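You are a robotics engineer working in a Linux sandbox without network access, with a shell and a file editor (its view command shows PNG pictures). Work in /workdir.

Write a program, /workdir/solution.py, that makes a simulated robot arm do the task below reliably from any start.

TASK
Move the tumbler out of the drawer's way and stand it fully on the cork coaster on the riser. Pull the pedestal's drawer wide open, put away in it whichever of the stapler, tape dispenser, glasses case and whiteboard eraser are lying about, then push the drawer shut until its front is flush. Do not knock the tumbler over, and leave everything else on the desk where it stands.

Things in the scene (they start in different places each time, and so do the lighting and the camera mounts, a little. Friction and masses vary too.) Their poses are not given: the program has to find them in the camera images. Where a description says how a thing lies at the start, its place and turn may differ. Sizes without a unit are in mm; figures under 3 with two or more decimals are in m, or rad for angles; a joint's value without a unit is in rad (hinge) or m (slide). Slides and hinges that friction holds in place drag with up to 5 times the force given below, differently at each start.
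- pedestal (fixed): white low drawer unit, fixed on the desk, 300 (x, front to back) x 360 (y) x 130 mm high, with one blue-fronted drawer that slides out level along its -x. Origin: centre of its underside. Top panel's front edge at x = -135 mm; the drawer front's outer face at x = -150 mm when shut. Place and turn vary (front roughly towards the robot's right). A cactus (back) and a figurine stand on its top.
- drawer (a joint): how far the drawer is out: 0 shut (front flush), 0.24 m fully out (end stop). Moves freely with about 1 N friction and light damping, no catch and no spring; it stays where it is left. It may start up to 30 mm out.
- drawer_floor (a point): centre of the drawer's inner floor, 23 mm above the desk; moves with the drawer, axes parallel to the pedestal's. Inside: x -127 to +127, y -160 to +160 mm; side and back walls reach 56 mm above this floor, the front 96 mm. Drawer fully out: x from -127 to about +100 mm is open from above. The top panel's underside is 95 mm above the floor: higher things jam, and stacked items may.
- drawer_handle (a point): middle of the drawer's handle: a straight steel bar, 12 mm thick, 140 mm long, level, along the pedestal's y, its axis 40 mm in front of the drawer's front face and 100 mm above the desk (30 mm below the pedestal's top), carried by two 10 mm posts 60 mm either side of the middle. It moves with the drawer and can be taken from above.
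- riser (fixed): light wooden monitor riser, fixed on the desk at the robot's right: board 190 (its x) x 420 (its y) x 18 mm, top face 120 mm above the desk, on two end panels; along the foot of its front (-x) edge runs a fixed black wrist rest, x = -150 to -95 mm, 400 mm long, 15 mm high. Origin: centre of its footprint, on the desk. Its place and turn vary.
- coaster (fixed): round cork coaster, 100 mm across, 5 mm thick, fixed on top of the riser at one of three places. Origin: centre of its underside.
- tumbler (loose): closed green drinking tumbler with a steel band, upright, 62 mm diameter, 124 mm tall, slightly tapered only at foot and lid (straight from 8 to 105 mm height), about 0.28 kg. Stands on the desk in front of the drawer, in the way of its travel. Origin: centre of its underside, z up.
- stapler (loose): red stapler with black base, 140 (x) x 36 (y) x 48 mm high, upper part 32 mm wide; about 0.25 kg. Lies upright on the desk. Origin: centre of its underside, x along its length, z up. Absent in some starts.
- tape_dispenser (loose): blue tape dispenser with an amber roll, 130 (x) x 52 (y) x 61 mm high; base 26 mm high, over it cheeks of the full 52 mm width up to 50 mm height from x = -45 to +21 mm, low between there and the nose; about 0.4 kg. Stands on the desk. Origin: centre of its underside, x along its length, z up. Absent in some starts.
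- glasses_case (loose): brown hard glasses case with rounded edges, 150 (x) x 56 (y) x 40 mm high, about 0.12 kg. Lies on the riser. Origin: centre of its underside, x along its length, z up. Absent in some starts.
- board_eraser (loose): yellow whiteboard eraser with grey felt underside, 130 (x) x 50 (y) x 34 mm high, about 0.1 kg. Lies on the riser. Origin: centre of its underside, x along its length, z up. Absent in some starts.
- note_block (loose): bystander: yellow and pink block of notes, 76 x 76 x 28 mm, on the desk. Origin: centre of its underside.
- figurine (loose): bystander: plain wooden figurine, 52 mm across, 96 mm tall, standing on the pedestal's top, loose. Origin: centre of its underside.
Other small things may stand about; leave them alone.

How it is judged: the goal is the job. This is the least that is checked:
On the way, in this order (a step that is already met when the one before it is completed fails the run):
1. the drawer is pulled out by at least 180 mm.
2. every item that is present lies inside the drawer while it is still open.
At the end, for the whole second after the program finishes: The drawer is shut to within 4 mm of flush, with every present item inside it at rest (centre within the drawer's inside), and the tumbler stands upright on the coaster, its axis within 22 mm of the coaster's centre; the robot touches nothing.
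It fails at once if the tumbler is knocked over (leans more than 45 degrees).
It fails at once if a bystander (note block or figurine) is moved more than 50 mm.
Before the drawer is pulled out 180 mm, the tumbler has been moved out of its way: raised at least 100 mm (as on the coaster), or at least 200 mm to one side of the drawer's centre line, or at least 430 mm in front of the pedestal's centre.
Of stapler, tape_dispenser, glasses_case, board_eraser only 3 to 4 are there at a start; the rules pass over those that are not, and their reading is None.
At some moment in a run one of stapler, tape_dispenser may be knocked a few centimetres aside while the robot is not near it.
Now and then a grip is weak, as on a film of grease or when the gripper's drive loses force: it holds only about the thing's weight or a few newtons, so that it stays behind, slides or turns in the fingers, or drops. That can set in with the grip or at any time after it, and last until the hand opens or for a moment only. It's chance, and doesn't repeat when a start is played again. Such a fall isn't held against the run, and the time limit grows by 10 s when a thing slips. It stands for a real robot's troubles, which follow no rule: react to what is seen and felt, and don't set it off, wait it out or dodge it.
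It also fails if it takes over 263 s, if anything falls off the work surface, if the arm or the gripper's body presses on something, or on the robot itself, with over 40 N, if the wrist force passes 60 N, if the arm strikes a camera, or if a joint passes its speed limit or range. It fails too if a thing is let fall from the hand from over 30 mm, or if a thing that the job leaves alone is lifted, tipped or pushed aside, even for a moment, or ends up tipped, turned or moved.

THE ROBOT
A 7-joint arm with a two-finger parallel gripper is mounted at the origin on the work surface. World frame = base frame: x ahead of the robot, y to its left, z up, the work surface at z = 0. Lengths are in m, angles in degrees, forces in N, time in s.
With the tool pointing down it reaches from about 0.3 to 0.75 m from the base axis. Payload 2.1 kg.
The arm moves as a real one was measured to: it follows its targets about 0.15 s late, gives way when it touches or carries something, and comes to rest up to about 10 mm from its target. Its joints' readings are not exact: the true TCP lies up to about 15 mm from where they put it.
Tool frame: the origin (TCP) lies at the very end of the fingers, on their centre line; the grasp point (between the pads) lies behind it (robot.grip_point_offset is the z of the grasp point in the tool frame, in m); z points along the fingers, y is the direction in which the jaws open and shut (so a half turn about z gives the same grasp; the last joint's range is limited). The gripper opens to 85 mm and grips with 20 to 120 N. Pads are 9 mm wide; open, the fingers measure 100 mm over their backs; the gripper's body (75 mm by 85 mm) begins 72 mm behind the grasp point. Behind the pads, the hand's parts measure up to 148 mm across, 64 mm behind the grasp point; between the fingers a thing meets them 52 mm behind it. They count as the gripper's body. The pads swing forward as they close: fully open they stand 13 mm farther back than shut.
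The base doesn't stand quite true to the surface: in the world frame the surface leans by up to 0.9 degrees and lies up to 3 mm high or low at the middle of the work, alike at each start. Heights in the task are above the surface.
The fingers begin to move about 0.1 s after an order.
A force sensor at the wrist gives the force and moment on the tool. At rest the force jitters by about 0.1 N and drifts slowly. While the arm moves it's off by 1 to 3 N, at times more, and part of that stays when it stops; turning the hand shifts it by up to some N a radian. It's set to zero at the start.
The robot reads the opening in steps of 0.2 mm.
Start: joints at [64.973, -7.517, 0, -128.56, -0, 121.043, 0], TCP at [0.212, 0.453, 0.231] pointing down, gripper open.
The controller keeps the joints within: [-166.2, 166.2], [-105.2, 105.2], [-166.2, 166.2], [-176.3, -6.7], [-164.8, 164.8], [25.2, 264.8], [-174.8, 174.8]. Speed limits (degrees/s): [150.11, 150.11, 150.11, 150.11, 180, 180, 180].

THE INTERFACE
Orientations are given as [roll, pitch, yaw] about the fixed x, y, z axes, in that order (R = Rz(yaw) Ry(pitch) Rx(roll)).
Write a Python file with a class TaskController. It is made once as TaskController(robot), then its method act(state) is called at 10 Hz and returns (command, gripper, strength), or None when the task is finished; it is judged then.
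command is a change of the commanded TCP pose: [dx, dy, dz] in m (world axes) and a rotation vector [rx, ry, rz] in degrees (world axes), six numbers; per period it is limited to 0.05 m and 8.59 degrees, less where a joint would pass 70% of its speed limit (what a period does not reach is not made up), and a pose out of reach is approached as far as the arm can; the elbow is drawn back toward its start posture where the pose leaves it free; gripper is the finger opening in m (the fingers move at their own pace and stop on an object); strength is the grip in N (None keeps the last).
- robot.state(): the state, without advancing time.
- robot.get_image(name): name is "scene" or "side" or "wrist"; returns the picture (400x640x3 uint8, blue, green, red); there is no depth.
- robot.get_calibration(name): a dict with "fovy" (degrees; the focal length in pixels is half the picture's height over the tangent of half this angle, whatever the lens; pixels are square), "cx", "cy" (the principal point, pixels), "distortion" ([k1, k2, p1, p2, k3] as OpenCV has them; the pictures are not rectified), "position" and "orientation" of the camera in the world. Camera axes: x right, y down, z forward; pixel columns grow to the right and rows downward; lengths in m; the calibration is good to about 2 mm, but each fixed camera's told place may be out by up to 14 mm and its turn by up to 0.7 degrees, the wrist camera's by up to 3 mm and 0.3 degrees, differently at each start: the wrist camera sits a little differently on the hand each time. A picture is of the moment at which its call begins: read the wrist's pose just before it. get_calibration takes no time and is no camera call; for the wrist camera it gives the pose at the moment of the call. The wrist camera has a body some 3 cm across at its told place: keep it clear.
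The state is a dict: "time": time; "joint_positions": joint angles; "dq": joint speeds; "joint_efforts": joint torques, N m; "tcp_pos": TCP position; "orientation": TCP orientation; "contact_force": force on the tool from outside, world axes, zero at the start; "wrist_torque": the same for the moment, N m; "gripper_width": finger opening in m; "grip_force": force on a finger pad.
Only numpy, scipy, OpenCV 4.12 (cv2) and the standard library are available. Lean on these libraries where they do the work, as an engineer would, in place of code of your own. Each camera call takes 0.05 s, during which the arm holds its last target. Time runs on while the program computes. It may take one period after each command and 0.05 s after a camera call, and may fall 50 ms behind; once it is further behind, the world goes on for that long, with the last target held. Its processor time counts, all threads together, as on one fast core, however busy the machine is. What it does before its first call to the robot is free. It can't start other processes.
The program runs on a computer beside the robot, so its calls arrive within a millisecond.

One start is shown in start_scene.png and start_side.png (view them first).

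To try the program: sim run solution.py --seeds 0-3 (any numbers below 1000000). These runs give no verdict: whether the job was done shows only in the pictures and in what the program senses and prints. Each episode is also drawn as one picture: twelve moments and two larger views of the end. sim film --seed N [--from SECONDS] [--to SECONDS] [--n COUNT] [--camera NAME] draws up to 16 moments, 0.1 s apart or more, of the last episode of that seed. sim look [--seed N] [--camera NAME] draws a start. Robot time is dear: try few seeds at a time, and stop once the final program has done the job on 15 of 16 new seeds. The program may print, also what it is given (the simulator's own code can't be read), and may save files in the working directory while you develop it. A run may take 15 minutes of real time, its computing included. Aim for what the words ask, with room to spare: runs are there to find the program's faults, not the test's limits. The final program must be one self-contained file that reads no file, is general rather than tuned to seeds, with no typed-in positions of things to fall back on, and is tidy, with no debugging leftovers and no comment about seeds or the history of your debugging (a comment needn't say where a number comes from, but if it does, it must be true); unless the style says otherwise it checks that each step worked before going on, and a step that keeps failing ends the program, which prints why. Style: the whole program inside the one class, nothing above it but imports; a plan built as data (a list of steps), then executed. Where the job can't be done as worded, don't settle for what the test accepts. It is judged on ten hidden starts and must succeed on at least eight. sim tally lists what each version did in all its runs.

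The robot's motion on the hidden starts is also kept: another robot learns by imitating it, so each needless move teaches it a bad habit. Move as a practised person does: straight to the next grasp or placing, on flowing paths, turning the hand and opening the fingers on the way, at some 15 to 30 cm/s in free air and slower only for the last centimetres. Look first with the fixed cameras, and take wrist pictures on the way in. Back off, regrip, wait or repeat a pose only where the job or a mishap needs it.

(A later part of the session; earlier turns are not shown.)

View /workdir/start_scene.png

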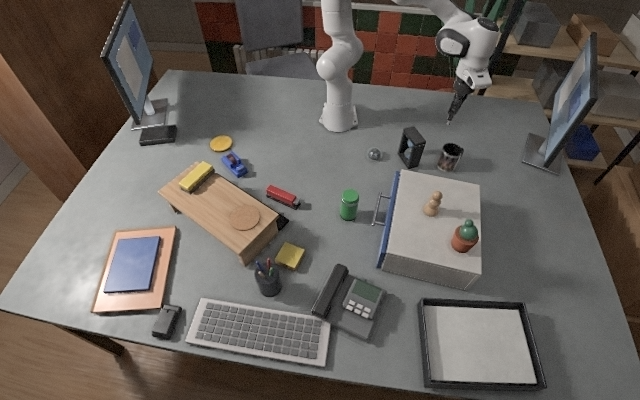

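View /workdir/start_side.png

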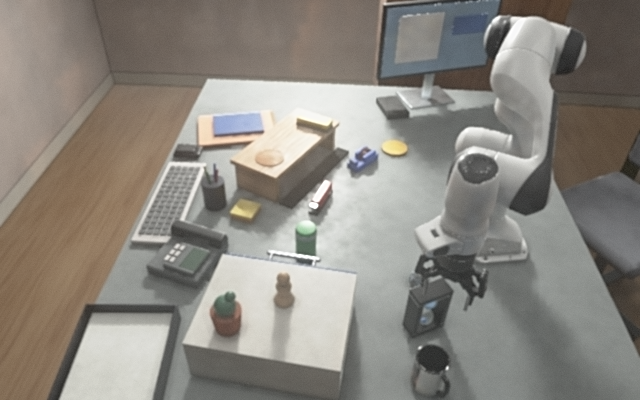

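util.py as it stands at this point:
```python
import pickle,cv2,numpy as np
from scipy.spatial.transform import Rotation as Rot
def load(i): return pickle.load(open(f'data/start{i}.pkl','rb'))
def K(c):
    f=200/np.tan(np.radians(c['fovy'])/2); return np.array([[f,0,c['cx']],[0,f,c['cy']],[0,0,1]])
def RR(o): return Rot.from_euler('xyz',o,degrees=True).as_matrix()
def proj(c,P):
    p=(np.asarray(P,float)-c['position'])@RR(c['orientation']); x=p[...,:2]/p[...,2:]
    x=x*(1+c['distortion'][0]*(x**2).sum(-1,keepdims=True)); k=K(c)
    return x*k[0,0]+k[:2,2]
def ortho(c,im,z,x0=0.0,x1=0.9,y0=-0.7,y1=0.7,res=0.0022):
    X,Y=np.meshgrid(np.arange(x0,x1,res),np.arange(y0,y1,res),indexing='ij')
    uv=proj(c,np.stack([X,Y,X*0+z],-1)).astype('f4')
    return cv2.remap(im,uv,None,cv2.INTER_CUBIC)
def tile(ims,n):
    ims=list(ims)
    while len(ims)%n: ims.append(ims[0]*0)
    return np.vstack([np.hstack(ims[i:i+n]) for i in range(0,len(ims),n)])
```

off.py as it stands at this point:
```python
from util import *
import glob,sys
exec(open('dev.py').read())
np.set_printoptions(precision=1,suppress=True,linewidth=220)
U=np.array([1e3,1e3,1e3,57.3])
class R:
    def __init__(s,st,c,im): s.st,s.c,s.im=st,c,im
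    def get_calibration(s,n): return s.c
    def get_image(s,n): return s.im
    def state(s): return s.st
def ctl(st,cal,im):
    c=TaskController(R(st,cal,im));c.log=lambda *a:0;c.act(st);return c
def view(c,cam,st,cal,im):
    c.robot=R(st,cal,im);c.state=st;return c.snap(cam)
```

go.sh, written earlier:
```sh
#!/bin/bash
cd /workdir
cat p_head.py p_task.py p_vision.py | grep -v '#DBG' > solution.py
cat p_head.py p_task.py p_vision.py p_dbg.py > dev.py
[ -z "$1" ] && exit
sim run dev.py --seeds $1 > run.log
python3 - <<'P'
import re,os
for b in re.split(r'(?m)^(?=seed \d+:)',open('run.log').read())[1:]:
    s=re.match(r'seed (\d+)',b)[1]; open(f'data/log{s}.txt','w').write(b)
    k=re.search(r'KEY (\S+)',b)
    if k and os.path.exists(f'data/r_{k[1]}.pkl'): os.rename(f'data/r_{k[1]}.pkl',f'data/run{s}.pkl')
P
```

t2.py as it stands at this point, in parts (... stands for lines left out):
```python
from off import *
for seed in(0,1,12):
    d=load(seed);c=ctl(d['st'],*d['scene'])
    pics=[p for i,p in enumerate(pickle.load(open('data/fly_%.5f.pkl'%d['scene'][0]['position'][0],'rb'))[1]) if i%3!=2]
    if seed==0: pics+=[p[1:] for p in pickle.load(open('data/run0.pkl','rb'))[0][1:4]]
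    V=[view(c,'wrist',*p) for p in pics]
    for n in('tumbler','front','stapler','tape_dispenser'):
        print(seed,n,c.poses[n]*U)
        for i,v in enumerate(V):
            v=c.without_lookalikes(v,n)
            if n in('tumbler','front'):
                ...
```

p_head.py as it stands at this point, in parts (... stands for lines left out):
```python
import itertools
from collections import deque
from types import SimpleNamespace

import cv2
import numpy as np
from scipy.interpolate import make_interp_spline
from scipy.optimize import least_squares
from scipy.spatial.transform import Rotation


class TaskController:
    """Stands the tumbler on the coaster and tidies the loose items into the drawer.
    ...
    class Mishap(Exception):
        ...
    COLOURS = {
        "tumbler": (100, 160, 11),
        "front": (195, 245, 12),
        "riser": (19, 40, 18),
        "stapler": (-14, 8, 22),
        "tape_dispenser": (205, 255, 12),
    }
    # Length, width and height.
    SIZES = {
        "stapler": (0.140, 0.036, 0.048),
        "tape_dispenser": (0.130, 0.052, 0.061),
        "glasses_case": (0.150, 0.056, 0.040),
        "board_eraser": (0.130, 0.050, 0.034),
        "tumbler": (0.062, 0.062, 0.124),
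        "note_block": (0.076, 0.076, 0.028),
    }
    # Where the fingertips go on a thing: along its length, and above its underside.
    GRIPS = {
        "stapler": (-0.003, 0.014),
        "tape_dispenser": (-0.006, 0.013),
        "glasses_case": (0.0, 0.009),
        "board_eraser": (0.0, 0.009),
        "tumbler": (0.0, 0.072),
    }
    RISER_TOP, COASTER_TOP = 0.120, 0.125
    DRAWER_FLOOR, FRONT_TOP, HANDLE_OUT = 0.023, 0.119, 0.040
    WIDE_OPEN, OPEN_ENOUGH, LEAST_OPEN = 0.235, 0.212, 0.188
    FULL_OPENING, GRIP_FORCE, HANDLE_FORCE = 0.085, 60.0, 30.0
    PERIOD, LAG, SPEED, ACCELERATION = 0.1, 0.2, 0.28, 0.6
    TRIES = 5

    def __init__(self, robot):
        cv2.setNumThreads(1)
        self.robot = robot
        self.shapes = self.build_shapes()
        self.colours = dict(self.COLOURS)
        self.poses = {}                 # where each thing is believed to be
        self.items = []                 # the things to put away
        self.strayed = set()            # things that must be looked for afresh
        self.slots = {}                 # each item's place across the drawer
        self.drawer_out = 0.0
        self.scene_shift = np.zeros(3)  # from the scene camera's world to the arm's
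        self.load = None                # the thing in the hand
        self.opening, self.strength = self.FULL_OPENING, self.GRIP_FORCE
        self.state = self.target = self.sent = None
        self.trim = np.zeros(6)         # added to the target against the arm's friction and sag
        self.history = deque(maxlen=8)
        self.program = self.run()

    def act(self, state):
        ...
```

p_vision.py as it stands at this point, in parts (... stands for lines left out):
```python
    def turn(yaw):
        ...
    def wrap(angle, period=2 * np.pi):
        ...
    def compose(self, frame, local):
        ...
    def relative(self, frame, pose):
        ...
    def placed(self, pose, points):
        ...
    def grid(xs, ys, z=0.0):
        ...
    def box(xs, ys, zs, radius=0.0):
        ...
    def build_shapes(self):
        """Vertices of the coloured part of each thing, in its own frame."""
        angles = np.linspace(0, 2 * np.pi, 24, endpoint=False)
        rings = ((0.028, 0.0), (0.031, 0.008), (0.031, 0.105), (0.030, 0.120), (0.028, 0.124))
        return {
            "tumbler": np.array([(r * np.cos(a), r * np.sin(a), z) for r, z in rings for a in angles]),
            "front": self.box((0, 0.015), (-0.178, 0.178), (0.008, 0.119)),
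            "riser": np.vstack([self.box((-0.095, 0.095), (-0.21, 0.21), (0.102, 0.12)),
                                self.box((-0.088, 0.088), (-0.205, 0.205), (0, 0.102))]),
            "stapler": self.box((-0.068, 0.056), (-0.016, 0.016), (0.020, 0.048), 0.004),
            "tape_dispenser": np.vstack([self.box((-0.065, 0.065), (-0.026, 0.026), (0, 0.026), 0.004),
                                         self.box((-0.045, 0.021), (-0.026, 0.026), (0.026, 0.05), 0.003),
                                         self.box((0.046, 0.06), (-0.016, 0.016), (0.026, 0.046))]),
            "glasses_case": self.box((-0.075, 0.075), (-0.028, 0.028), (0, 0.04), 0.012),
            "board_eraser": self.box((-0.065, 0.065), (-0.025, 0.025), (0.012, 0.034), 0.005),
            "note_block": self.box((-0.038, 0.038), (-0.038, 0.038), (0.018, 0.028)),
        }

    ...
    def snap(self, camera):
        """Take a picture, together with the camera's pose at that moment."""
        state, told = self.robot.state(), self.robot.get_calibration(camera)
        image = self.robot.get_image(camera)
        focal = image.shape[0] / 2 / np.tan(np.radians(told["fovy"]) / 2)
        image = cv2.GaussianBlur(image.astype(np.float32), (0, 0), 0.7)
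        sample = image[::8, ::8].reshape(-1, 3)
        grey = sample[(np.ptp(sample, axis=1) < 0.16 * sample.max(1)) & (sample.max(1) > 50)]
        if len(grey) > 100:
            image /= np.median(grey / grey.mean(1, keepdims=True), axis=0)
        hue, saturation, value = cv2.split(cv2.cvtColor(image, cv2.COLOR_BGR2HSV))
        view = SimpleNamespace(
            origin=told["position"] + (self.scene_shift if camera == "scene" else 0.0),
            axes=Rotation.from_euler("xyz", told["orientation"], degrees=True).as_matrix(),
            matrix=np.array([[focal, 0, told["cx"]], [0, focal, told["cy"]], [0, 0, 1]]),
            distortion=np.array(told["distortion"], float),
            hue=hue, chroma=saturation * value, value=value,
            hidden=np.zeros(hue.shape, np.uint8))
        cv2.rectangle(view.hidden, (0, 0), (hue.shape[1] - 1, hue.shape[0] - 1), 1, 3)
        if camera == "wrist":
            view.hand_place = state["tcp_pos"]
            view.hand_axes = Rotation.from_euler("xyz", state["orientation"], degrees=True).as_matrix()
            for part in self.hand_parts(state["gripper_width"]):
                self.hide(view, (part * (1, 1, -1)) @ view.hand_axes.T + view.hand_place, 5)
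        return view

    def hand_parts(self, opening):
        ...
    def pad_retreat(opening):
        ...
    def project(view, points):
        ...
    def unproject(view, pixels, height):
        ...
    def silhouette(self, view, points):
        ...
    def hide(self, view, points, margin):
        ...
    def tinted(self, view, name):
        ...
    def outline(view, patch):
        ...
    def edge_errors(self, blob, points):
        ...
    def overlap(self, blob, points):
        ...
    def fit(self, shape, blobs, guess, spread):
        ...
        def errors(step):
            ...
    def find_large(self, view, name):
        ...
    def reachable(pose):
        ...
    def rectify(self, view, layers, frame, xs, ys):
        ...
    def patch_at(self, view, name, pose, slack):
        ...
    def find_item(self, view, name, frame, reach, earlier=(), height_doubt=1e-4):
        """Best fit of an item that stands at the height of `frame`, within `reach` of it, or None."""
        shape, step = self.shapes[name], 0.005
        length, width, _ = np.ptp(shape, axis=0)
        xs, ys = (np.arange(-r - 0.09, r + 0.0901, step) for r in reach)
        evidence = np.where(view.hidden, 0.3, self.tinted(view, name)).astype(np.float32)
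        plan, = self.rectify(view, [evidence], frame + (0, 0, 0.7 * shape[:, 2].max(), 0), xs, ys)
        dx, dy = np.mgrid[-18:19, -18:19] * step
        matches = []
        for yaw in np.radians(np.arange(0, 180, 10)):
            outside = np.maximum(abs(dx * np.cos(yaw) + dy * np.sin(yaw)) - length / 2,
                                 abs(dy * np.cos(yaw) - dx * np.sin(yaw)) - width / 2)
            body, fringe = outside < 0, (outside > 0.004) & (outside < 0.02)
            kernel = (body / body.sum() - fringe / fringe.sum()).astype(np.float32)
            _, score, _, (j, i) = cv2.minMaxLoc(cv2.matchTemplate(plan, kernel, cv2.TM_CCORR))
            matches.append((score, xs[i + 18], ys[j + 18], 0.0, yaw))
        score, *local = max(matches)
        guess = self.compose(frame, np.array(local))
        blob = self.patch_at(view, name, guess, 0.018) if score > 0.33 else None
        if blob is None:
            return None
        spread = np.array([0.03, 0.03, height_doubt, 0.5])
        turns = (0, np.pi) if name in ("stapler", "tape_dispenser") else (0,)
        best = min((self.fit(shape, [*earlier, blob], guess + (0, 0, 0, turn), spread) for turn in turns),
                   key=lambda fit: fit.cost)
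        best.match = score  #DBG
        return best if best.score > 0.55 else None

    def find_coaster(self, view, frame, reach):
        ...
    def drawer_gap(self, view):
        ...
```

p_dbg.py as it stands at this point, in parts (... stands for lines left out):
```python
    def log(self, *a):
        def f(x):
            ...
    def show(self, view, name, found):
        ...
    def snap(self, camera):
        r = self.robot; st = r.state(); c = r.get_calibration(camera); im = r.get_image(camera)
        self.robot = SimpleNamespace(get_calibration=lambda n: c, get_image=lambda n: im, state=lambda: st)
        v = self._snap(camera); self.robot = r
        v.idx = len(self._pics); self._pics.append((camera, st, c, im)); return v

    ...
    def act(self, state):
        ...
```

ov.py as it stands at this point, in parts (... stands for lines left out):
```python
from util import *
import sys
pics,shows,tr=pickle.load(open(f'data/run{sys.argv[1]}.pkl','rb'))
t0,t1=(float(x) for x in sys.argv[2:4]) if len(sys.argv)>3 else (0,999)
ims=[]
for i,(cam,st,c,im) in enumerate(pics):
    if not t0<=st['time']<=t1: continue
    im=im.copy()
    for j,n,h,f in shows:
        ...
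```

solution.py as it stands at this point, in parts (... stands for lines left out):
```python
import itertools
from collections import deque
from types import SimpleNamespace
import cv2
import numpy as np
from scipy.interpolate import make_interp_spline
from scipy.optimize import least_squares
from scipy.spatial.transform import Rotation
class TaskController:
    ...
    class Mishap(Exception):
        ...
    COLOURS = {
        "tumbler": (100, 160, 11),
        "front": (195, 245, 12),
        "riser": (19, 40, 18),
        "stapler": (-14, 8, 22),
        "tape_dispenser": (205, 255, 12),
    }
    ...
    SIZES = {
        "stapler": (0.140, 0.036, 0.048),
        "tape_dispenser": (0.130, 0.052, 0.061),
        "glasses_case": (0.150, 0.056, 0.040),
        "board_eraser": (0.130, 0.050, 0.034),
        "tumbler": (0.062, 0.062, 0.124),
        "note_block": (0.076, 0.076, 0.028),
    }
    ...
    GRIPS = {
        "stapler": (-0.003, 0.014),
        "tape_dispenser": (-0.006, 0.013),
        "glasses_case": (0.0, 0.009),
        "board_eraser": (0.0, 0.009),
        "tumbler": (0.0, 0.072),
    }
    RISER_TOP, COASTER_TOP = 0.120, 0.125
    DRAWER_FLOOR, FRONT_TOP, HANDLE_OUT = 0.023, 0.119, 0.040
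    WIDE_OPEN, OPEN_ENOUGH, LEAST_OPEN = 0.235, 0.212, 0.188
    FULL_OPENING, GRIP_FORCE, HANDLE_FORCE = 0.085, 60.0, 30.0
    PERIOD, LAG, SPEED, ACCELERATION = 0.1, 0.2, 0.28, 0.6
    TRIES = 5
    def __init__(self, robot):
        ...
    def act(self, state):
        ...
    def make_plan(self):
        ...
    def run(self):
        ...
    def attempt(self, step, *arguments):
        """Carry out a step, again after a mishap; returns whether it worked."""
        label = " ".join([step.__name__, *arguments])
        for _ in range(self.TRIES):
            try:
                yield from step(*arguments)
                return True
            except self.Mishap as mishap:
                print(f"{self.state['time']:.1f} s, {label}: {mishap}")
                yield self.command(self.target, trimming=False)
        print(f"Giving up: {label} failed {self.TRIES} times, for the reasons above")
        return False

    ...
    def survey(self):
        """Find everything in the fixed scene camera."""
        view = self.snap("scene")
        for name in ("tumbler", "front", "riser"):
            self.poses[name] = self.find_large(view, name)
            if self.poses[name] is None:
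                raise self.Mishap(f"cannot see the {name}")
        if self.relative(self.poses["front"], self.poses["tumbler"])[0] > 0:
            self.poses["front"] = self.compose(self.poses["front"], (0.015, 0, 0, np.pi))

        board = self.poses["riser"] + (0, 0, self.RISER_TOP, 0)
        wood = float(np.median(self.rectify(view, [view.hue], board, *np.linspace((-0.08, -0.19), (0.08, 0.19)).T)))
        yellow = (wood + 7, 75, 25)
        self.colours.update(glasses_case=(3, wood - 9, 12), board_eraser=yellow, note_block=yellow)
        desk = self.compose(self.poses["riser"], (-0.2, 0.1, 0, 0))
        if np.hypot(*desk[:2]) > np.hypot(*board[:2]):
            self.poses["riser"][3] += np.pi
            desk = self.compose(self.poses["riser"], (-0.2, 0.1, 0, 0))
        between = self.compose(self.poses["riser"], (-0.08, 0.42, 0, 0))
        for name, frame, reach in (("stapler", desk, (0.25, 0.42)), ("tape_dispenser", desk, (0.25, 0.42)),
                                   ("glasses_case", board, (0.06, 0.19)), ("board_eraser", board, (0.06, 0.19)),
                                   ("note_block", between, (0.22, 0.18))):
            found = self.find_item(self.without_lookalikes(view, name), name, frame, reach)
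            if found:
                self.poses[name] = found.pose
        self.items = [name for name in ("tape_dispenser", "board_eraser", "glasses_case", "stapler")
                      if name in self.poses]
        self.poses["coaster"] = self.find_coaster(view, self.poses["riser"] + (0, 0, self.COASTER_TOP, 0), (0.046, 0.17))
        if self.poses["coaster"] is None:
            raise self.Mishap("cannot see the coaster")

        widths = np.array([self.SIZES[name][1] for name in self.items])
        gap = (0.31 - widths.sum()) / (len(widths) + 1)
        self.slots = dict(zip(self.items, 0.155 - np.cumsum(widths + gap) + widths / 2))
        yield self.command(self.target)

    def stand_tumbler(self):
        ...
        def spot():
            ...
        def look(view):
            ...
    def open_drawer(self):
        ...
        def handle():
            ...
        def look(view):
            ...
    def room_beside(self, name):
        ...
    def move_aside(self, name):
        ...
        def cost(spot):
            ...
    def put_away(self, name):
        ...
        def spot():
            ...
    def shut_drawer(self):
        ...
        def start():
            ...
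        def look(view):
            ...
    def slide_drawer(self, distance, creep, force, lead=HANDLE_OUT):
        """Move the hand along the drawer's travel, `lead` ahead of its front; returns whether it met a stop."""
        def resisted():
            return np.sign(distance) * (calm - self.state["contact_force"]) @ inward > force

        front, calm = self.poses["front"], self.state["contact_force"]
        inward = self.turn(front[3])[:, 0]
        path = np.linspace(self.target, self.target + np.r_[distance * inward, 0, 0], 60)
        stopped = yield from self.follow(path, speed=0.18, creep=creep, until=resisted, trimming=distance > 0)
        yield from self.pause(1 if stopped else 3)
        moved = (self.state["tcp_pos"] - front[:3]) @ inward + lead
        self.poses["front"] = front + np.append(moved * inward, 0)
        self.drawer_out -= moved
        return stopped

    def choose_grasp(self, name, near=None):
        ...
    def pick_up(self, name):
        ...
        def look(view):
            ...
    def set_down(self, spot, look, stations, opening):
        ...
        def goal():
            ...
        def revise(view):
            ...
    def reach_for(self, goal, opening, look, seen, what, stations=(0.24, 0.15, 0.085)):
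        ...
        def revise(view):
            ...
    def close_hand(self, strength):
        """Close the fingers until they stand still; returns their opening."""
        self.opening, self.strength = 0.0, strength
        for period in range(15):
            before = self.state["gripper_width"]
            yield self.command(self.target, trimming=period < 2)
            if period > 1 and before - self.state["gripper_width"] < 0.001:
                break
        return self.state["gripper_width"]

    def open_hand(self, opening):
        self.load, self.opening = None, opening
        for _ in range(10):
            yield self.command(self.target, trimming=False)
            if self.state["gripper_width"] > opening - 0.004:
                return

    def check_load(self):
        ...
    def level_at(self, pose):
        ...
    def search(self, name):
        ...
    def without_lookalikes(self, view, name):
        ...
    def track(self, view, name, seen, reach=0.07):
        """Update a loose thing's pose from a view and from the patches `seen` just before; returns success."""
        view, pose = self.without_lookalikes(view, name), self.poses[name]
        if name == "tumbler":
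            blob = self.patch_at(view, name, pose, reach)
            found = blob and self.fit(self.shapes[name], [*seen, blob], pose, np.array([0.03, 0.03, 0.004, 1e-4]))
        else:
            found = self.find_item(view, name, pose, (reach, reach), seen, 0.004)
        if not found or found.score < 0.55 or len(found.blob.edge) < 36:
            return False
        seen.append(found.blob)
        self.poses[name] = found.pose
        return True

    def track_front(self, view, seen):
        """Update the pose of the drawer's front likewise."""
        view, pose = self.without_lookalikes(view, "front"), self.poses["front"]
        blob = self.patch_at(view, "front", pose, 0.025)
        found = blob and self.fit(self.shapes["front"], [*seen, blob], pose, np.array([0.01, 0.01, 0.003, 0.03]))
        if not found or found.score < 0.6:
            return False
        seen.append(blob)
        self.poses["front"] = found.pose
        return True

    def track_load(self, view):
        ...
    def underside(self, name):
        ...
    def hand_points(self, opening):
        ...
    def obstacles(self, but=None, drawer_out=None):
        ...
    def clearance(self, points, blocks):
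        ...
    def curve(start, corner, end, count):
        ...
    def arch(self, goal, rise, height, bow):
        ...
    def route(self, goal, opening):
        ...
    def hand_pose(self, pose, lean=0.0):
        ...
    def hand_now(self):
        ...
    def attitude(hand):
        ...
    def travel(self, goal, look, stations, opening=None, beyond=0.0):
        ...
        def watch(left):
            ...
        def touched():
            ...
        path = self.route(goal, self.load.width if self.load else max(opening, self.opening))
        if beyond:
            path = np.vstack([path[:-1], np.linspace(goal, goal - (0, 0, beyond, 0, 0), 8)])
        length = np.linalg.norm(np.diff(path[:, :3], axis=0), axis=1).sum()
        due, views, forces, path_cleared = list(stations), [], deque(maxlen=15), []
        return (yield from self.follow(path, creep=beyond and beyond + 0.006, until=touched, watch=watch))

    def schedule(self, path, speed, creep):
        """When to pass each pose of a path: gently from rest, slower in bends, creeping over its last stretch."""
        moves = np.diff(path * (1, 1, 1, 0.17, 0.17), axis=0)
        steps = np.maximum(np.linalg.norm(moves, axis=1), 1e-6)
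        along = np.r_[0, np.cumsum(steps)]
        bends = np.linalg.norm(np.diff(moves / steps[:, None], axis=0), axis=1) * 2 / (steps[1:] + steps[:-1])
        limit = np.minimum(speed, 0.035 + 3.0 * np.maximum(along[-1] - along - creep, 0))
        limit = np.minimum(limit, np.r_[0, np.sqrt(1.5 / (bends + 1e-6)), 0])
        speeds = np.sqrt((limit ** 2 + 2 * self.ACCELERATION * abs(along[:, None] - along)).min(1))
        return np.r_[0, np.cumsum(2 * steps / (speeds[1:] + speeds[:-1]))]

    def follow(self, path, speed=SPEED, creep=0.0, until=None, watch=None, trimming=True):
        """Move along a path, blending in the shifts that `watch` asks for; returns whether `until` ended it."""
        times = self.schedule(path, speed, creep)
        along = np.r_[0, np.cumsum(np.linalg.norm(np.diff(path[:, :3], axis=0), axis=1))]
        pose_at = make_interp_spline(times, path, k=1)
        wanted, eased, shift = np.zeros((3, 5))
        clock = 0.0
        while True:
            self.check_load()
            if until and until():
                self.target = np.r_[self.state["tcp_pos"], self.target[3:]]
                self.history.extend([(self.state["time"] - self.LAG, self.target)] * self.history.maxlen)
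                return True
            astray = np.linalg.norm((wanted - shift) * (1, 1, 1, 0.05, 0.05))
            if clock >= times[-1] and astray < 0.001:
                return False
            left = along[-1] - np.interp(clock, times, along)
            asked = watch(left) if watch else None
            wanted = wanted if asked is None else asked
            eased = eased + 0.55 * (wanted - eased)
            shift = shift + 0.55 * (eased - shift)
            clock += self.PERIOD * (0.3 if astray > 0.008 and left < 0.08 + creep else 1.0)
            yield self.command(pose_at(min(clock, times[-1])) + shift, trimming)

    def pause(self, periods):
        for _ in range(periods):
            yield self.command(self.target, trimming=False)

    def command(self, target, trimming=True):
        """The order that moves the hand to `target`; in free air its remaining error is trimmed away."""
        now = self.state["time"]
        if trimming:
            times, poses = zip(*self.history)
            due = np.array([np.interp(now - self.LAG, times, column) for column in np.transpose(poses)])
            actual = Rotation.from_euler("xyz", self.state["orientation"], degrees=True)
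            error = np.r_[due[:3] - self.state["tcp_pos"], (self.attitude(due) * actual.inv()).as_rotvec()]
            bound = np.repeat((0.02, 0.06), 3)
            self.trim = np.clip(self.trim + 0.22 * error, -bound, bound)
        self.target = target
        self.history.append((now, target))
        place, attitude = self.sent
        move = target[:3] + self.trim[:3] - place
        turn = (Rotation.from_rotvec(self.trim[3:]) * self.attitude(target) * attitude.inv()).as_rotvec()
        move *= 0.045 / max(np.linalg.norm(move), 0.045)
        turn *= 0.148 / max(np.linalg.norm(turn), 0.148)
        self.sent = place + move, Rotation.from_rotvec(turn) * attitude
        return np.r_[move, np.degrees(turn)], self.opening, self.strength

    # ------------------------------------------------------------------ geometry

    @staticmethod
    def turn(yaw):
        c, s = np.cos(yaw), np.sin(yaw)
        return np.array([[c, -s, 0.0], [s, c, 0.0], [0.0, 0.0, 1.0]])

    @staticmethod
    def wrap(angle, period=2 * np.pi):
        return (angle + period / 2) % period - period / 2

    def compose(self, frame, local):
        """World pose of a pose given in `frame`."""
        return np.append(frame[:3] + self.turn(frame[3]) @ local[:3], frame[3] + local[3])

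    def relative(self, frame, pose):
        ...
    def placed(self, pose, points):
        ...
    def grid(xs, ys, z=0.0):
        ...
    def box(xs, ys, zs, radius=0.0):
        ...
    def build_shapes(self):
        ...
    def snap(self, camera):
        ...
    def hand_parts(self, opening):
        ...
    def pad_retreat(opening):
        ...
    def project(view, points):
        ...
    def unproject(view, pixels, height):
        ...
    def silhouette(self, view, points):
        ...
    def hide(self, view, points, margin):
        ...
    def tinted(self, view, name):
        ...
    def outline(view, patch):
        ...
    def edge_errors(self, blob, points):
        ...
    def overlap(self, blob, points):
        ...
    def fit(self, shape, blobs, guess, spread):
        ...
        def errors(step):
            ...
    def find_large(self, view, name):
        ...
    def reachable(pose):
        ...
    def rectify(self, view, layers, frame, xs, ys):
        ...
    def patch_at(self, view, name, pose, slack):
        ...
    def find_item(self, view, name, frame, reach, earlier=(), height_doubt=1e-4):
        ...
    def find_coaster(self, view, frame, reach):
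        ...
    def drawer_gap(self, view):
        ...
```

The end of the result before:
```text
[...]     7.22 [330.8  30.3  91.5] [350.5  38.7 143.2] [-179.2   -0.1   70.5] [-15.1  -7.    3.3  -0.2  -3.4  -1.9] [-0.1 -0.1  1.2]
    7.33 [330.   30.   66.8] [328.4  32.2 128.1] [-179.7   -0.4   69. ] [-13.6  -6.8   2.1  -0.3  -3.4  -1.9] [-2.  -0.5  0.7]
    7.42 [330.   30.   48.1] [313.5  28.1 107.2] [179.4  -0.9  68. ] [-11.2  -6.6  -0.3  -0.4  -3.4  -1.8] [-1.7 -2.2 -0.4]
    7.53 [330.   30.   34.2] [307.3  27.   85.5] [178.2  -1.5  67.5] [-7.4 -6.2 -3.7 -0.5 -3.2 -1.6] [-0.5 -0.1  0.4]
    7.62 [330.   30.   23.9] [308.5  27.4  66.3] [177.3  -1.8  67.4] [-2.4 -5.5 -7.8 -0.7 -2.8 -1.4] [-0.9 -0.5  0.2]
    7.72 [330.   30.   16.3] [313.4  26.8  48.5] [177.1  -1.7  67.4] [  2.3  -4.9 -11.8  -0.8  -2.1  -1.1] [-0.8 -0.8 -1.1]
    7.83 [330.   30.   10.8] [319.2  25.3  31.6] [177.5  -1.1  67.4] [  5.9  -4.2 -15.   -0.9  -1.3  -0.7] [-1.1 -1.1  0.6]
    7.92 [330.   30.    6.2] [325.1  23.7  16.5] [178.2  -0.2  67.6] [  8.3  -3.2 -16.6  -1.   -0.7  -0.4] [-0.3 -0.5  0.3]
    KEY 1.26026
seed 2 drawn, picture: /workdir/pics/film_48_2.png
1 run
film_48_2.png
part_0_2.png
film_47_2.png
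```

```bash
cd /workdir; cat > arm.py <<'E'
from util import *
A=[0,0,0,.0825,-.0825,0,.088];D=[.333,0,.316,0,.384,0,0];AL=np.array([0,-1,1,1,-1,1,1])*np.pi/2
MS=[4.97,.65,3.23,3.59,1.23,1.67,1.9];COM=[(.004,.002,-.05),(-.003,-.029,.003),(.028,.039,-.067),(-.053,.104,.027),(-.012,.041,-.038),(.06,-.014,-.01),(0,0,.13)];IN=[.1,.02,.03,.025,.025,.005,.008]
TL=.107+.17
def kin(q,mass=False):
    T=np.eye(4);Z=[];O=[];C=[]
    for i in range(7):
        ca,sa,c,s=np.cos(AL[i]),np.sin(AL[i]),np.cos(q[i]),np.sin(q[i])
        T=T@np.array([[c,-s,0,A[i]],[s*ca,c*ca,-sa,-sa*D[i]],[s*sa,c*sa,ca,ca*D[i]],[0,0,0,1]]);Z.append(T[:3,2]);O.append(T[:3,3]);C.append(T[:3,:3]@COM[i]+T[:3,3])
    Z=np.array(Z);O=np.array(O);p=T[:3,3]+TL*T[:3,2];J=np.vstack([np.cross(Z,p-O).T,Z.T])
    if not mass: return p,T[:3,:3],J
    M=np.zeros((7,7))
    for i in range(7):
        v=np.cross(Z,C[i]-O);w=Z.copy();v[i+1:]=0;w[i+1:]=0;M+=MS[i]*v@v.T+IN[i]*w@w.T
    return p,T[:3,:3],J,M
Q0=np.radians([64.973,-7.517,0,-128.56,0,121.043,0])
st=load(0)['st'];TL+=kin(np.radians(st['joint_positions']))[0][2]-st['tcp_pos'][2]
def ik(q,p,R):
    for _ in range(4):
        a,B,J=kin(q);Ji=np.linalg.pinv(J)
        q=q+Ji@np.r_[p-a,Rot.from_matrix(R@B.T).as_rotvec()]+(_<2)*NS*(np.eye(7)-Ji@J)@(Q0-q)
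    return q
NS=.5
E
cat > ident.py <<'E'
from arm import *
import arm
from scipy.optimize import least_squares
np.set_printoptions(precision=2,suppress=True,linewidth=220)
print(arm.TL,kin(Q0)[:2])
log=pickle.load(open('data/fly_1.24354.pkl','rb'))[0]
S1=[(s,c[:3],RR([180,0,c[3]])) for s,c in log]
tr=pickle.load(open('data/run0.pkl','rb'))[2][:-1]
S2=[(s,t[:3]+m[:3],(Rot.from_rotvec(m[3:])*Rot.from_euler('xyz',[np.pi,t[4],t[3]])).as_matrix()) for s,t,m,_,_ in tr]
dt=.01;DS=[]
for S in(S1,S2):
    ts=np.array([s['time'] for s,_,_ in S]);Q=np.radians([s['joint_positions'] for s,_,_ in S]);q=Q[0];QC=[]
    for s,p,R in S: q=ik(q,p,R);QC.append(q)
    QC=np.array(QC);print(np.degrees(QC-Q)[[28,-1]],np.degrees(Q[-1]))
    tt=np.arange(0,ts[-1],dt);K=[kin([np.interp(t,ts,c) for c in Q.T],True) for t in tt]
    DS.append((ts,Q,QC,tt,K))
def unpack(X):
    P=np.exp(X);return P[...,:7],P[...,7:14],P[...,14:21],np.repeat(P[...,21:23],3,-1),np.repeat(P[...,23:25],3,-1),np.repeat(P[...,25:27],[4,3],-1),P[...,27:28],P[...,28:29]
X0=np.log([40,30,50,25,35,25,10,4,6,5,5,3,2,1,.5,.5,.5,.5,.5,.4,.3,400,15,37,2,.2,.1,.05,.02])
def sim(X):
    kq,kd,fr,kx,kxd,ar,tau,vs=unpack(X);out=[];I=np.eye(7)
    for ts,Q,QC,tt,K in DS:
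        q=np.tile(Q[0],(len(X),1));v=q*0;qc=q.copy();H=[];tc=np.r_[ts[1:]-.1,ts[-1]]
        for t,(_,_,J,M) in zip(tt,K):
            H.append(q);qc=qc+(QC[max(np.searchsorted(tc,t+1e-6)-1,0)]-qc)*(1-np.exp(-dt/tau))
            Kp=(J.T*kx[:,None])@J+kq[:,None]*I;Kd=(J.T*kxd[:,None])@J+(kd+fr/np.hypot(v,vs))[:,None]*I;MM=M+ar[:,None]*I
            v=np.linalg.solve(MM+dt*Kd,MM@v[...,None]+dt*Kp@(qc-q)[...,None])[...,0];q=q+dt*v
        for t,qq in zip(ts[:-1],Q):
            k=int(round(t/dt));out.append((H[k]-qq)@K[k][2].T*[1e3,1e3,1e3,200,200,200])
    return np.hstack(out+[2*(X-X0)])
def jac(x): r=sim(np.vstack([x,x+1e-3*np.eye(len(x))]));return ((r[1:]-r[0])/1e-3).T
print(sim(X0[None]).std())
r=least_squares(lambda x:sim(x[None])[0],X0,jac,max_nfev=30);print(r.fun.std(),*unpack(r.x),sep='\n');pickle.dump(unpack(r.x),open('arm.pkl','wb'))
E
time python3 ident.py
```

```text
0.2984259930588147 (array([0.21, 0.45, 0.23]), array([[ 0.42,  0.91,  0.  ],
       [ 0.91, -0.42,  0.  ],
       [ 0.  ,  0.  , -1.  ]]))
[[ 12.3   -0.78 -11.42   1.38  -3.25  -2.26   2.05]
 [ 36.55   2.8  -37.95   1.59   5.12  -2.02  -2.6 ]] [ -26.59    2.99  -11.25 -115.25   -0.18  119.38   -3.79]
[[-10.75  -2.1   10.55  -2.18  -1.45   2.92   1.22]
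 [ -6.7   11.3   -0.65  15.8    6.07  -7.64  -7.44]] [  11.12    7.13  -20.96 -105.55    0.62  112.47 -119.  ]
8.110960330043506
5.2352297538440995
[ 280.35  283.56    4.07 4823.84   23.17   30.7    14.78]
[  18.59   32.71    0.99 1147.27    3.91    3.07    2.91]
[65.32  7.9   0.74 25.92  1.1   2.35  0.54]
[507.71 507.71 507.71  19.97  19.97  19.97]
[35.05 35.05 35.05  2.94  2.94  2.94]
[0.02 0.02 0.02 0.02 0.14 0.14 0.14]
[0.09]
[0.]

real	0m7.153s
user	0m15.081s
sys	0m0.091s
```

```bash
cd /workdir; cat > ns.py <<'E'
exec(open('ident.py').read().split('dt=.01')[0])
for S in(S1,S2):
  Q=np.radians([s['joint_positions'] for s,_,_ in S]);print('act',np.degrees(Q[::6,2]).round())
  for W in(np.ones(7),np.eye(7)[2]):
    for ns in(0,.02,.05,.1,.3):
        q=Q[0];H=[]
        for s,p,R in S:
            for k in range(4):
                a,B,J=kin(q);Ji=np.linalg.pinv(J);q=q+Ji@np.r_[p-a,Rot.from_matrix(R@B.T).as_rotvec()]+(k==0)*ns*(np.eye(7)-Ji@J)@(W*(Q0-q))
            H.append(q[2])
        print(W.sum(),ns,np.degrees(np.array(H)[:-3]-Q[3:,2]).std().round(2))
E
python3 ns.py
```

```text
0.2984259930588147 (array([0.21, 0.45, 0.23]), array([[ 0.42,  0.91,  0.  ],
       [ 0.91, -0.42,  0.  ],
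       [ 0.  ,  0.  , -1.  ]]))
act [  0.  -3. -12. -21. -22. -18. -13.  -7.  -4.  -3.  -3.  -4. -12. -19. -18. -15. -14. -14. -14. -12.]
7.0 0 13.22
7.0 0.02 12.56
7.0 0.05 12.31
7.0 0.1 12.16
7.0 0.3 11.8
1.0 0 13.22
1.0 0.02 6.39
1.0 0.05 1.98
1.0 0.1 0.86
1.0 0.3 4.04
act [  0.  -2. -14. -25. -28. -22. -18. -15. -19.]
7.0 0 11.65
7.0 0.02 7.91
7.0 0.05 5.45
7.0 0.1 5.16
7.0 0.3 7.95
1.0 0 11.65
1.0 0.02 7.37
1.0 0.05 2.98
1.0 0.1 1.32
1.0 0.3 6.05
```

```bash
cd /workdir; sed -i 's/(_<2)\*NS\*(np.eye(7)-Ji@J)@(Q0-q)/(_<1)*NS*(np.eye(7)-Ji@J)@(np.eye(7)[2]*(Q0-q))/; s/^NS=.5/NS=.095/' arm.py; python3 ident.py
```

```text
0.2984259930588147 (array([0.21, 0.45, 0.23]), array([[ 0.42,  0.91,  0.  ],
       [ 0.91, -0.42,  0.  ],
       [ 0.  ,  0.  , -1.  ]]))
[[-4.05  1.24  3.55  1.24  2.02 -1.65 -2.19]
 [-4.49  0.87  4.32  1.55  0.71 -1.85  0.54]] [ -26.59    2.99  -11.25 -115.25   -0.18  119.38   -3.79]
[[ -5.24  -1.84   5.17  -2.14   0.27   2.81  -0.01]
 [-10.12  10.91   3.41  15.77   4.71  -7.53  -6.61]] [  11.12    7.13  -20.96 -105.55    0.62  112.47 -119.  ]
5.19929173029439
1.2593477513245548
[145.12  70.81 157.71  68.31 150.01  43.13   6.72]
[21.31  9.29 16.82 16.41 17.02  4.94  0.82]
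[0.68 1.41 0.83 0.94 3.12 1.59 0.23]
[344.6  344.6  344.6    7.46   7.46   7.46]
[10.03 10.03 10.03  1.18  1.18  1.18]
[0.44 0.44 0.44 0.44 0.07 0.07 0.07]
[0.11]
[0.]
```

```bash
cd /workdir; cat > tune.py <<'E'
import os;os.environ['OMP_NUM_THREADS']=os.environ['OPENBLAS_NUM_THREADS']='1'
from off import *
from arm import kin,ik,Q0
kq,kd,fr,kx,kxd,ar,tau,vs=pickle.load(open('arm.pkl','rb'))
def refs(seed,speed=.27,acc=.5):
    d=load(seed);c=ctl(d['st'],*d['scene']);c.ACCELERATION=acc;P=c.poses;segs=[]
    G=[c.choose_grasp('tumbler').hand,c.hand_pose(np.r_[P['coaster'][:3]+(0,0,.066),1.5]),c.hand_pose(c.compose(P['front'],(-.04,0,.083,-1.57)))]
    for n in c.items: G+=[c.choose_grasp(n).hand,c.hand_pose(c.compose(P['front'],(-.1,c.slots[n],.03,0)))]
    for g in G:
        path=c.arch(g,.03,max(.17,g[2]+.085,c.target[2]+.06*(len(segs)>0)),0)[0] if segs else c.route(g,.085)
        T=c.schedule(path,speed,0);r=make_interp_spline(T,path,k=1)(np.minimum(np.arange(.1,T[-1]+.7,.1),T[-1]));segs.append(r);c.target=g
    return segs
def run(segs,X,show=False):
    lag,kip,kir,kpp,kpr,gate,leak,b,kdp=X
    q=Q0.copy();qt=q.copy();qc=q.copy();v=q*0;trim=np.zeros(6);H=[segs[0][0]]*6;out=[];dt=.0125;e0=0
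    for r in segs:
        E=[]
        for k,ref in enumerate(r):
            p,B,J,M=kin(q,True);H=H[-6:]
            i=int(lag*10);f=lag*10-i;due=H[-i]*(1-f)+H[-i-1]*f
            e=np.r_[due[:3]-p,Rot.from_matrix(TaskController.attitude(due).as_matrix()@B.T).as_rotvec()]
            sp=np.linalg.norm((H[-1]-H[-4])[:3])/.3;w=1/(1+(sp/gate)**2)
            if k<len(r)-4: trim=trim*(1-leak*(1-w))+np.repeat([kip,kir],3)*w*e
            u=trim+np.repeat([kpp,kpr],3)*e+kdp*(e-e0);e0=e
            acc=(ref-H[-1]-H[-2]+H[-3])/2;H.append(ref)
            qt=ik(qt,ref[:3]+b*acc[:3]+u[:3],(Rot.from_rotvec(u[3:])*TaskController.attitude(ref)).as_matrix())
            Kp=(J.T*kx)@J+np.diag(kq);Kd=(J.T*kxd)@J;MM=M+np.diag(ar)
            for _ in range(8):
                qc+=(qt-qc)*(1-np.exp(-dt/tau));v=np.linalg.solve(MM+dt*(Kd+np.diag(kd+fr/np.hypot(v,vs))),MM@v+dt*Kp@(qc-q));q=q+dt*v
            E.append(np.r_[p,np.linalg.norm(e[3:])])
        E=np.array(E);n=len(r);g=r[-1];late=np.arange(n)>n/2
        m=late&(E[:,2]<g[2]+.04);m0=~late&(E[:,2]<r[0][2]+.025)
        out.append([np.linalg.norm(E[m,:2]-g[:2],axis=1).max(initial=0)*1e3,np.linalg.norm(E[-4,:2]-g[:2])*1e3,(E[late,2].min()-g[2])*1e3,E[-4,3]*57.3,np.linalg.norm(E[m0,:2]-r[0][:2],axis=1).max(initial=0)*1e3*(len(out)>0)])
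    out=np.array(out)
    if show: print(out.T,sum(map(len,segs))/10)
    return np.sqrt(((out*[1,1.5,1.5,3,.5])**2).mean())
if __name__=='__main__':
    S=[refs(0),refs(24)]
    def f(X): return np.mean([run(s,X) for s in S])
    for X in([.2,.22,.22,0,0,9,0,0,0],[.2,0,0,0,0,9,0,0,0]): print(run(S[0],X,True))
    from multiprocessing import Pool
    mu=np.array([.23,.2,.2,.2,.2,.1,.1,.5,.1]);sg=np.array([.03,.08,.08,.2,.2,.05,.1,.6,.2]);lo=[.11,0,0,-.3,-.3,.02,0,-2,-.3];hi=[.39,.4,.4,.7,.8,1,.6,3,.7];rng=np.random.default_rng(0)
    with Pool(4) as p:
        for it in range(12):
            Xs=np.clip(mu+sg*rng.normal(size=(40,9)),lo,hi);c=np.array(p.map(f,Xs));el=Xs[np.argsort(c)[:9]];sg=.6*sg+.4*np.sqrt(((el-mu)**2).mean(0));mu=el.mean(0);print(np.nanmin(c),list(map(float,mu.round(2))))
    run(S[0],mu,True)
E
time python3 tune.py
```

```text
[[ 5.9 10.7  4.2  7.5 10.8  9.5  5.2  9.9  8.7 16.1 12.4]
 [ 3.5  5.5  1.7  4.7  5.2  5.3  4.1  5.6  4.3  5.   5.1]
 [-6.3  0.6 -3.2 -5.7 -6.8 -3.9 -3.6 -3.8 -6.  -5.4 -6.9]
 [ 0.3  1.4  0.6  0.5  0.3  2.8  0.8  2.8  1.5  1.8  0.6]
 [ 0.   8.4  5.5  7.3 11.1  9.6  6.9 10.1  7.2  9.4  6.2]] 45.0
6.900212069997151
[[ 5.7  7.7  5.6  6.7  8.2  9.2  6.8  9.4  7.9  6.2 11.2]
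 [ 2.1  3.3  2.6  3.7  3.6  3.9  1.9  4.   3.   2.3  5.2]
 [ 4.3  1.8  4.4  3.2  3.6  3.7  4.   3.4  4.1  4.   4.1]
 [ 1.   1.   1.1  0.8  0.9  1.1  1.   1.1  1.3  0.9  1. ]
 [ 0.   5.8  5.5  5.   6.2  5.4  5.   7.4  5.3  7.   6.3]] 45.0
5.219325992353935
3.209735034624334 [0.21, 0.18, 0.2, 0.38, 0.29, 0.08, 0.11, 0.15, 0.19]
2.9055824106756285 [0.21, 0.19, 0.23, 0.46, 0.41, 0.08, 0.11, 0.36, 0.32]
2.8699588528307673 [0.21, 0.2, 0.27, 0.47, 0.44, 0.08, 0.09, 0.15, 0.45]
2.7187057663694447 [0.22, 0.22, 0.31, 0.52, 0.52, 0.1, 0.11, 0.42, 0.54]
2.6486465392647 [0.22, 0.23, 0.26, 0.52, 0.63, 0.12, 0.11, 0.3, 0.52]
2.651913341035778 [0.23, 0.23, 0.29, 0.52, 0.57, 0.14, 0.12, 0.25, 0.55]
2.6317189553214817 [0.23, 0.22, 0.3, 0.58, 0.62, 0.14, 0.14, 0.26, 0.57]
2.5834650485303756 [0.24, 0.22, 0.33, 0.59, 0.63, 0.14, 0.15, 0.24, 0.6]
2.5554214086033875 [0.25, 0.23, 0.35, 0.59, 0.64, 0.16, 0.18, 0.35, 0.64]
2.457925242050817 [0.26, 0.23, 0.37, 0.65, 0.61, 0.15, 0.19, 0.43, 0.63]
2.4015356008481534 [0.26, 0.26, 0.39, 0.68, 0.61, 0.15, 0.21, 0.47, 0.67]
2.4184007101774725 [0.27, 0.27, 0.37, 0.69, 0.59, 0.15, 0.23, 0.38, 0.66]
[[ 2.5  5.3  2.6  3.1  3.   5.5  2.4  5.6  3.2  4.   2.2]
 [ 0.5  1.2  1.5  0.3  0.3  1.3  1.   1.4  1.5  1.4  1.2]
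 [ 1.  -1.6  1.2  0.7  0.6  0.1  0.8 -0.2 -0.4 -0.3 -0.2]
 [ 0.1  0.7  0.   0.1  0.1  0.6  0.1  0.6  0.4  0.1  0.3]
 [ 0.   5.6  4.9  4.6  7.2  6.6  5.2  6.9  5.7  6.9  6.2]] 45.0

real	4m7.883s
user	13m40.370s
sys	0m0.346s
```

```bash
cd /workdir; python3 - <<'E'
s=open('p_task.py').read()
a=s.index('    def schedule')
s=s[:a]+'''    def schedule(self, path, speed, creep):
        """Distance along a path at each pose and over time: gentle from rest, slower in bends and at the end."""
        moves = np.diff(path * (1, 1, 1, 0.17, 0.17), axis=0)
        steps = np.maximum(np.linalg.norm(moves, axis=1), 1e-6)
        along = np.r_[0, np.cumsum(steps)]
        bends = np.linalg.norm(np.diff(moves / steps[:, None], axis=0), axis=1) * 2 / (steps[1:] + steps[:-1])
        limit = np.minimum(speed, self.CREEP_SPEED + 3.0 * np.maximum(along[-1] - along - creep, 0))
        limit = np.minimum(limit, np.r_[0, np.sqrt(1.5 / (bends + 1e-6)), 0])
        speeds = np.sqrt((limit ** 2 + 2 * self.ACCELERATION * abs(along[:, None] - along)).min(1))
        times = np.r_[0, np.cumsum(2 * steps / (speeds[1:] + speeds[:-1]))]
        return along, CubicHermiteSpline(times, along, speeds)

    def follow(self, path, speed=SPEED, creep=0.0, until=None, watch=None, free=1.0):
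        """Move along a path, blending in the shifts that `watch` asks for; returns whether `until` ended it."""
        along, covered = self.schedule(path, speed, creep)
        pose_at, duration = make_interp_spline(along, path, k=1), covered.x[-1]
        wanted, eased, shift = np.zeros((3, 5))
        clock = 0.0
        while True:
            self.check_load()
            if until and until():
                self.target = np.r_[self.state["tcp_pos"], self.target[3:]]
                self.history = deque([(self.state["time"] - self.PERIOD, self.target)], self.history.maxlen)
                return True
            astray = np.linalg.norm((wanted - shift) * (1, 1, 1, 0.05, 0.05))
            if clock >= duration and astray < 0.001:
                return False
            left = along[-1] - covered(clock)
            asked = watch(left) if watch else None
            wanted = wanted if asked is None else asked
            eased = eased + 0.6 * (wanted - eased)
            shift = shift + 0.6 * (eased - shift)
            pace = 0.4 if astray > 0.01 and left < 0.08 + creep else 1.0
            clock = min(clock + pace * min(self.state["time"] - self.history[-1][0], 0.15), duration)
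            yield self.command(pose_at(covered(clock)) + shift, free)

    def pause(self, periods):
        for _ in range(periods):
            yield self.command(self.target, free=0.0)

    def command(self, target, free=1.0):
        """The order that moves the hand to `target`, with feedback against the arm's friction and sag.

        `free` (1, 0 or a projection matrix) limits the feedback to directions in which nothing holds the hand.
        """
        times, poses = zip(*self.history)
        now, poses = self.state["time"], np.transpose(poses)
        due = np.array([np.interp(now - self.LAG, times, column) for column in poses])
        actual = Rotation.from_euler("xyz", self.state["orientation"], degrees=True)
        error = np.r_[due[:3] - self.state["tcp_pos"], (self.attitude(due) * actual.inv()).as_rotvec()]
        change = np.dot(free, error - self.error)
        self.error = self.error + change
        # The integral acts at low speed only; at high speed it would wind up and overshoot.
        slow = 1 / (1 + (np.linalg.norm(poses[:3, -1] - poses[:3, -4:][:, 0]) / 0.036) ** 2)
        self.trim = self.trim + np.dot(free, 0.24 * slow * error - 0.13 * (1 - slow) * self.trim)
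        bound = np.repeat((0.025, 0.07), 3)
        self.trim = np.clip(self.trim, -bound, bound)
        push = np.clip(self.trim + 0.5 * self.error + 0.45 * change, -bound, bound)

        self.target = target
        self.history.append((now, target))
        place, attitude = self.sent
        move = target[:3] + push[:3] - place
        turn = (Rotation.from_rotvec(push[3:]) * self.attitude(target) * attitude.inv()).as_rotvec()
        move *= 0.048 / max(np.linalg.norm(move), 0.048)
        turn *= 0.148 / max(np.linalg.norm(turn), 0.148)
        self.sent = place + move, Rotation.from_rotvec(turn) * attitude
        return np.r_[move, np.degrees(turn)], self.opening, self.strength
'''
s=s.replace("yield self.command(self.target, trimming=False)","yield from self.pause(1)").replace("trimming=period < 2","free=float(period < 2)")
s=s.replace('''        inward = self.turn(front[3])[:, 0]
''','''        inward = self.drawer_axis
        lengthwise = np.pad(np.outer(inward, inward), (0, 3))
''').replace("until=resisted, trimming=distance > 0)","until=resisted, free=1.0 if distance > 0 else lengthwise)")
s=s.replace('''(0.015, 0, 0, np.pi))
''','''(0.015, 0, 0, np.pi))
        self.drawer_axis = self.turn(self.poses["front"][3])[:, 0]
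''')
s=s.replace("[*seen, blob]","[blob]").replace("(reach, reach), seen, 0.004)","(reach, reach), (), 0.002)").replace("[0.03, 0.03, 0.004, 1e-4]","[0.03, 0.03, 0.001, 1e-4]").replace("[0.01, 0.01, 0.003, 0.03]","[0.01, 0.01, 0.001, 0.03]")
open('p_task.py','w').write(s)
s=open('p_head.py').read()
s=s.replace("import make_interp","import CubicHermiteSpline, make_interp")
s=s.replace("    PERIOD, LAG, SPEED, ACCELERATION = 0.1, 0.2, 0.28, 0.6","    PERIOD, LAG = 0.1, 0.23\n    SPEED, CREEP_SPEED, ACCELERATION = 0.27, 0.03, 0.5")
s=s.replace('''        self.trim = np.zeros(6)         # added to the target against the arm's friction and sag
''','''        self.error, self.trim = np.zeros((2, 6))
''').replace('''        self.drawer_out = 0.0
''','''        self.drawer_out, self.drawer_axis = 0.0, None
''')
s=s.replace('''    # Length, width and height.
''','''    # Length, width and height; the stapler's length allows for its nose at either end of its red part.
''').replace('(0.140, 0.036','(0.152, 0.036').replace('(-0.003, 0.014)','(0.0, 0.014)')
open('p_head.py','w').write(s)
s=open('p_vision.py').read()
s=s.replace("(-0.068, 0.056)","(-0.0625, 0.0625)").replace('if name in ("stapler", "tape_dispenser") else','if name == "tape_dispenser" else')
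s=s.replace('''        focal = image''','''        self.state = self.robot.state()
        focal = image''')
s=s.replace("((0.028, 0.0), (0.031, 0.008), (0.031, 0.105), (0.030, 0.120), (0.028, 0.124))","((0.027, 0.0), (0.031, 0.008), (0.031, 0.105), (0.029, 0.118), (0.027, 0.124))").replace("(-0.178, 0.178), (0.008, 0.119)","(-0.18, 0.18), (0.005, 0.119)")
open('p_vision.py','w').write(s)
s=open('p_dbg.py').read()
s=s.replace("self.robot = r\n","self.robot = r; self.state = r.state()\n").replace("> 42","> 35")
open('p_dbg.py','w').write(s)
t=open('touch.py').read();open('touch_tail.py','w').write(t[t.index("\n    def make_plan(self): return"):t.index("    _cmd=command")])
E
./go.sh; cat dev.py touch_tail.py > touch.py; sim run touch.py --seeds 2 | grep -v route; mv data/r_* data/run2.pkl
cat > tr.py <<'E'
from util import *
import sys
np.set_printoptions(precision=1,suppress=True,linewidth=220)
tr=pickle.load(open(f'data/run{sys.argv[1]}.pkl','rb'))[2]
for st,t,trim,o,cpu in tr:
    if float(sys.argv[2])<=st['time']<=float(sys.argv[3]): print('%.2f'%st['time'],(t[:3]*1e3).round(),(st['tcp_pos']*1e3).round(),st['orientation'],st['contact_force'],'w %.1f g %.0f'%(st['gripper_width']*1e3,st['grip_force']))
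E
python3 tr.py 2 7 9.2
```

```text
seed 2: ran (23.64 s, 0.09 s of it while the program computed)
  peaks (forces smoothed over 0.04 s; joint_speed as a share of its limit): {'wrist_N': 45.08, 'joint_speed': 0.43}
  printed:
    0.00 STEP survey
    0.05 survey tumbler [505.0 138.7 -0.0 84.0] front [492.4 272.0 0.0 83.0] riser [491.4 -276.3 -0.0 324.9] glasses_case [551.4 -145.2 120.0 141.0] board_eraser [486.5 -262.1 120.0 150.2] note_block [733.9 -52.1 -0.0 482.9] coaster [409.7 -350.9 125.0 324.9]
    0.24 STEP touch
    2.64 T True [378.8 331.3 130.0 83.0 0.0] [-0.2 -1.2 -0.4 -0.1] [-0.4 -1.9 4.5]
    2.94     [-0.0 -1.2 -0.4 -0.1] [-1.8 -1.8 5.9]
    6.04 T True [645.0 138.7 -0.0 90.0 0.0] [-0.2 -7.1 2.3 -0.7] [-0.8 -5.4 6.1]
    6.34     [0.1 -5.3 2.2 -0.3] [-2.4 -2.1 6.1]
    9.54 T True [330.0 30.0 0.0 68.8 0.0] [-1.8 -0.5 0.5 -0.4] [-0.8 0.3 9.6]
    9.84     [-1.4 -0.4 0.5 -0.3] [-7.2 -1.1 19.3]
    12.24 T True [520.0 -40.0 0.0 85.9 0.0] [-1.6 4.9 2.4 0.3] [-4.1 6.2 14.5]
    12.54     [-1.5 5.1 2.4 0.1] [-4.5 1.9 10.5]
    15.44 T True [270.3 -243.2 -0.0 54.9 0.0] [0.9 3.0 3.3 -0.2] [1.4 10.8 17.1]
    15.74     [1.2 3.1 3.3 -0.1] [-6.2 4.1 18.2]
    18.74 T True [333.1 -397.4 120.0 -35.1 0.0] [-1.7 1.3 6.4 -1.0] [-5.5 2.5 11.2]
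    19.04     [-1.7 1.2 6.6 -0.7] [-4.4 2.1 8.0]
    22.04 T True [662.0 -163.9 120.0 -35.1 0.0] [-3.1 -2.3 5.0 -0.0] [-7.8 -4.5 10.5]
    22.34     [-3.1 -2.7 5.2 0.0] [-6.0 -0.8 6.9]
    Done: the tumbler is on the coaster and the drawer is shut on board_eraser, glasses_case
    KEY 1.26026
seed 2 drawn, picture: /workdir/pics/film_49_2.png
1 run
7.04 [619. 123. 136.] [652. 136.  82.] [179.   -0.8  90.5] [0.3 1.8 0.1] w 0.9 g 0
7.14 [597. 116. 149.] [647. 133. 110.] [179.3  -0.8  90.1] [3.2 0.4 2. ] w 0.9 g 0
7.24 [572. 108. 155.] [638. 129. 130.] [179.5  -0.7  89.4] [1.9 0.1 2. ] w 0.9 g 0
7.34 [547. 100. 159.] [621. 124. 143.] [179.9  -0.6  88.2] [0.1 1.  0.7] w 0.9 g 0
7.44 [522.  92. 160.] [594. 117. 150.] [-179.3   -0.3   86.7] [ 0.9 -0.3  0.4] w 0.9 g 0
7.54 [497.  84. 160.] [563. 106. 156.] [-178.4   -0.    84.9] [0.3 0.9 0.3] w 0.9 g 0
7.64 [472.  76. 160.] [533.  96. 161.] [-177.9    0.1   83.1] [ 0.3 -0.5  1.1] w 0.9 g 0
7.74 [446.  68. 160.] [508.  88. 162.] [-178.2    0.    81.4] [ 0.1 -0.3 -0. ] w 0.9 g 0
7.84 [421.  59. 158.] [484.  82. 158.] [-178.3    0.1   79.7] [-1.2 -1.6 -1. ] w 0.9 g 0
7.94 [396.  51. 154.] [458.  74. 154.] [-178.     0.3   78. ] [-0.9  0.4 -1. ] w 0.9 g 0
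8.04 [372.  44. 146.] [432.  65. 153.] [-177.7    0.5   76.3] [-0.3  1.2 -0.2] w 0.9 g 0
8.14 [351.  37. 132.] [408.  55. 155.] [-177.8    0.4   74.5] [ 0.4 -0.2  1.4] w 0.9 g 0
8.24 [336.  32. 111.] [382.  48. 152.] [-177.9    0.2   72.8] [0.2 0.2 1.2] w 0.9 g 0
8.34 [330.  30.  85.] [356.  41. 139.] [-178.1    0.1   71.3] [-0.6  0.1  1.6] w 0.9 g 0
8.44 [330.  30.  63.] [335.  36. 118.] [-178.4    0.    70.1] [-0.4 -1.6 -0.2] w 0.9 g 0
8.54 [330.  30.  46.] [323.  32.  97.] [-179.1   -0.3   69.2] [-0.2 -0.1 -1. ] w 0.9 g 0
8.64 [330.  30.  33.] [321.  31.  79.] [180.   -0.7  68.8] [ 0.1 -1.1 -0.3] w 0.9 g 0
8.74 [330.  30.  23.] [324.  31.  63.] [179.6  -0.7  68.8] [ 1.3  0.3 -0.2] w 0.9 g 0
8.84 [330.  30.  16.] [325.  29.  44.] [179.9  -0.2  68.8] [-0.7 -0.6  0.6] w 0.9 g 0
8.94 [330.  30.  11.] [324.  28.  27.] [-179.7    0.3   68.8] [-0.4  0.1 -1.1] w 0.9 g 0
9.04 [330.  30.   7.] [325.  27.  15.] [-179.5    0.6   68.8] [-0.2 -0.3 -0.9] w 0.9 g 0
9.14 [330.  30.   4.] [328.  27.  10.] [-179.8    0.6   68.8] [ 0.5 -0.7 -0.7] w 0.9 g 0
```

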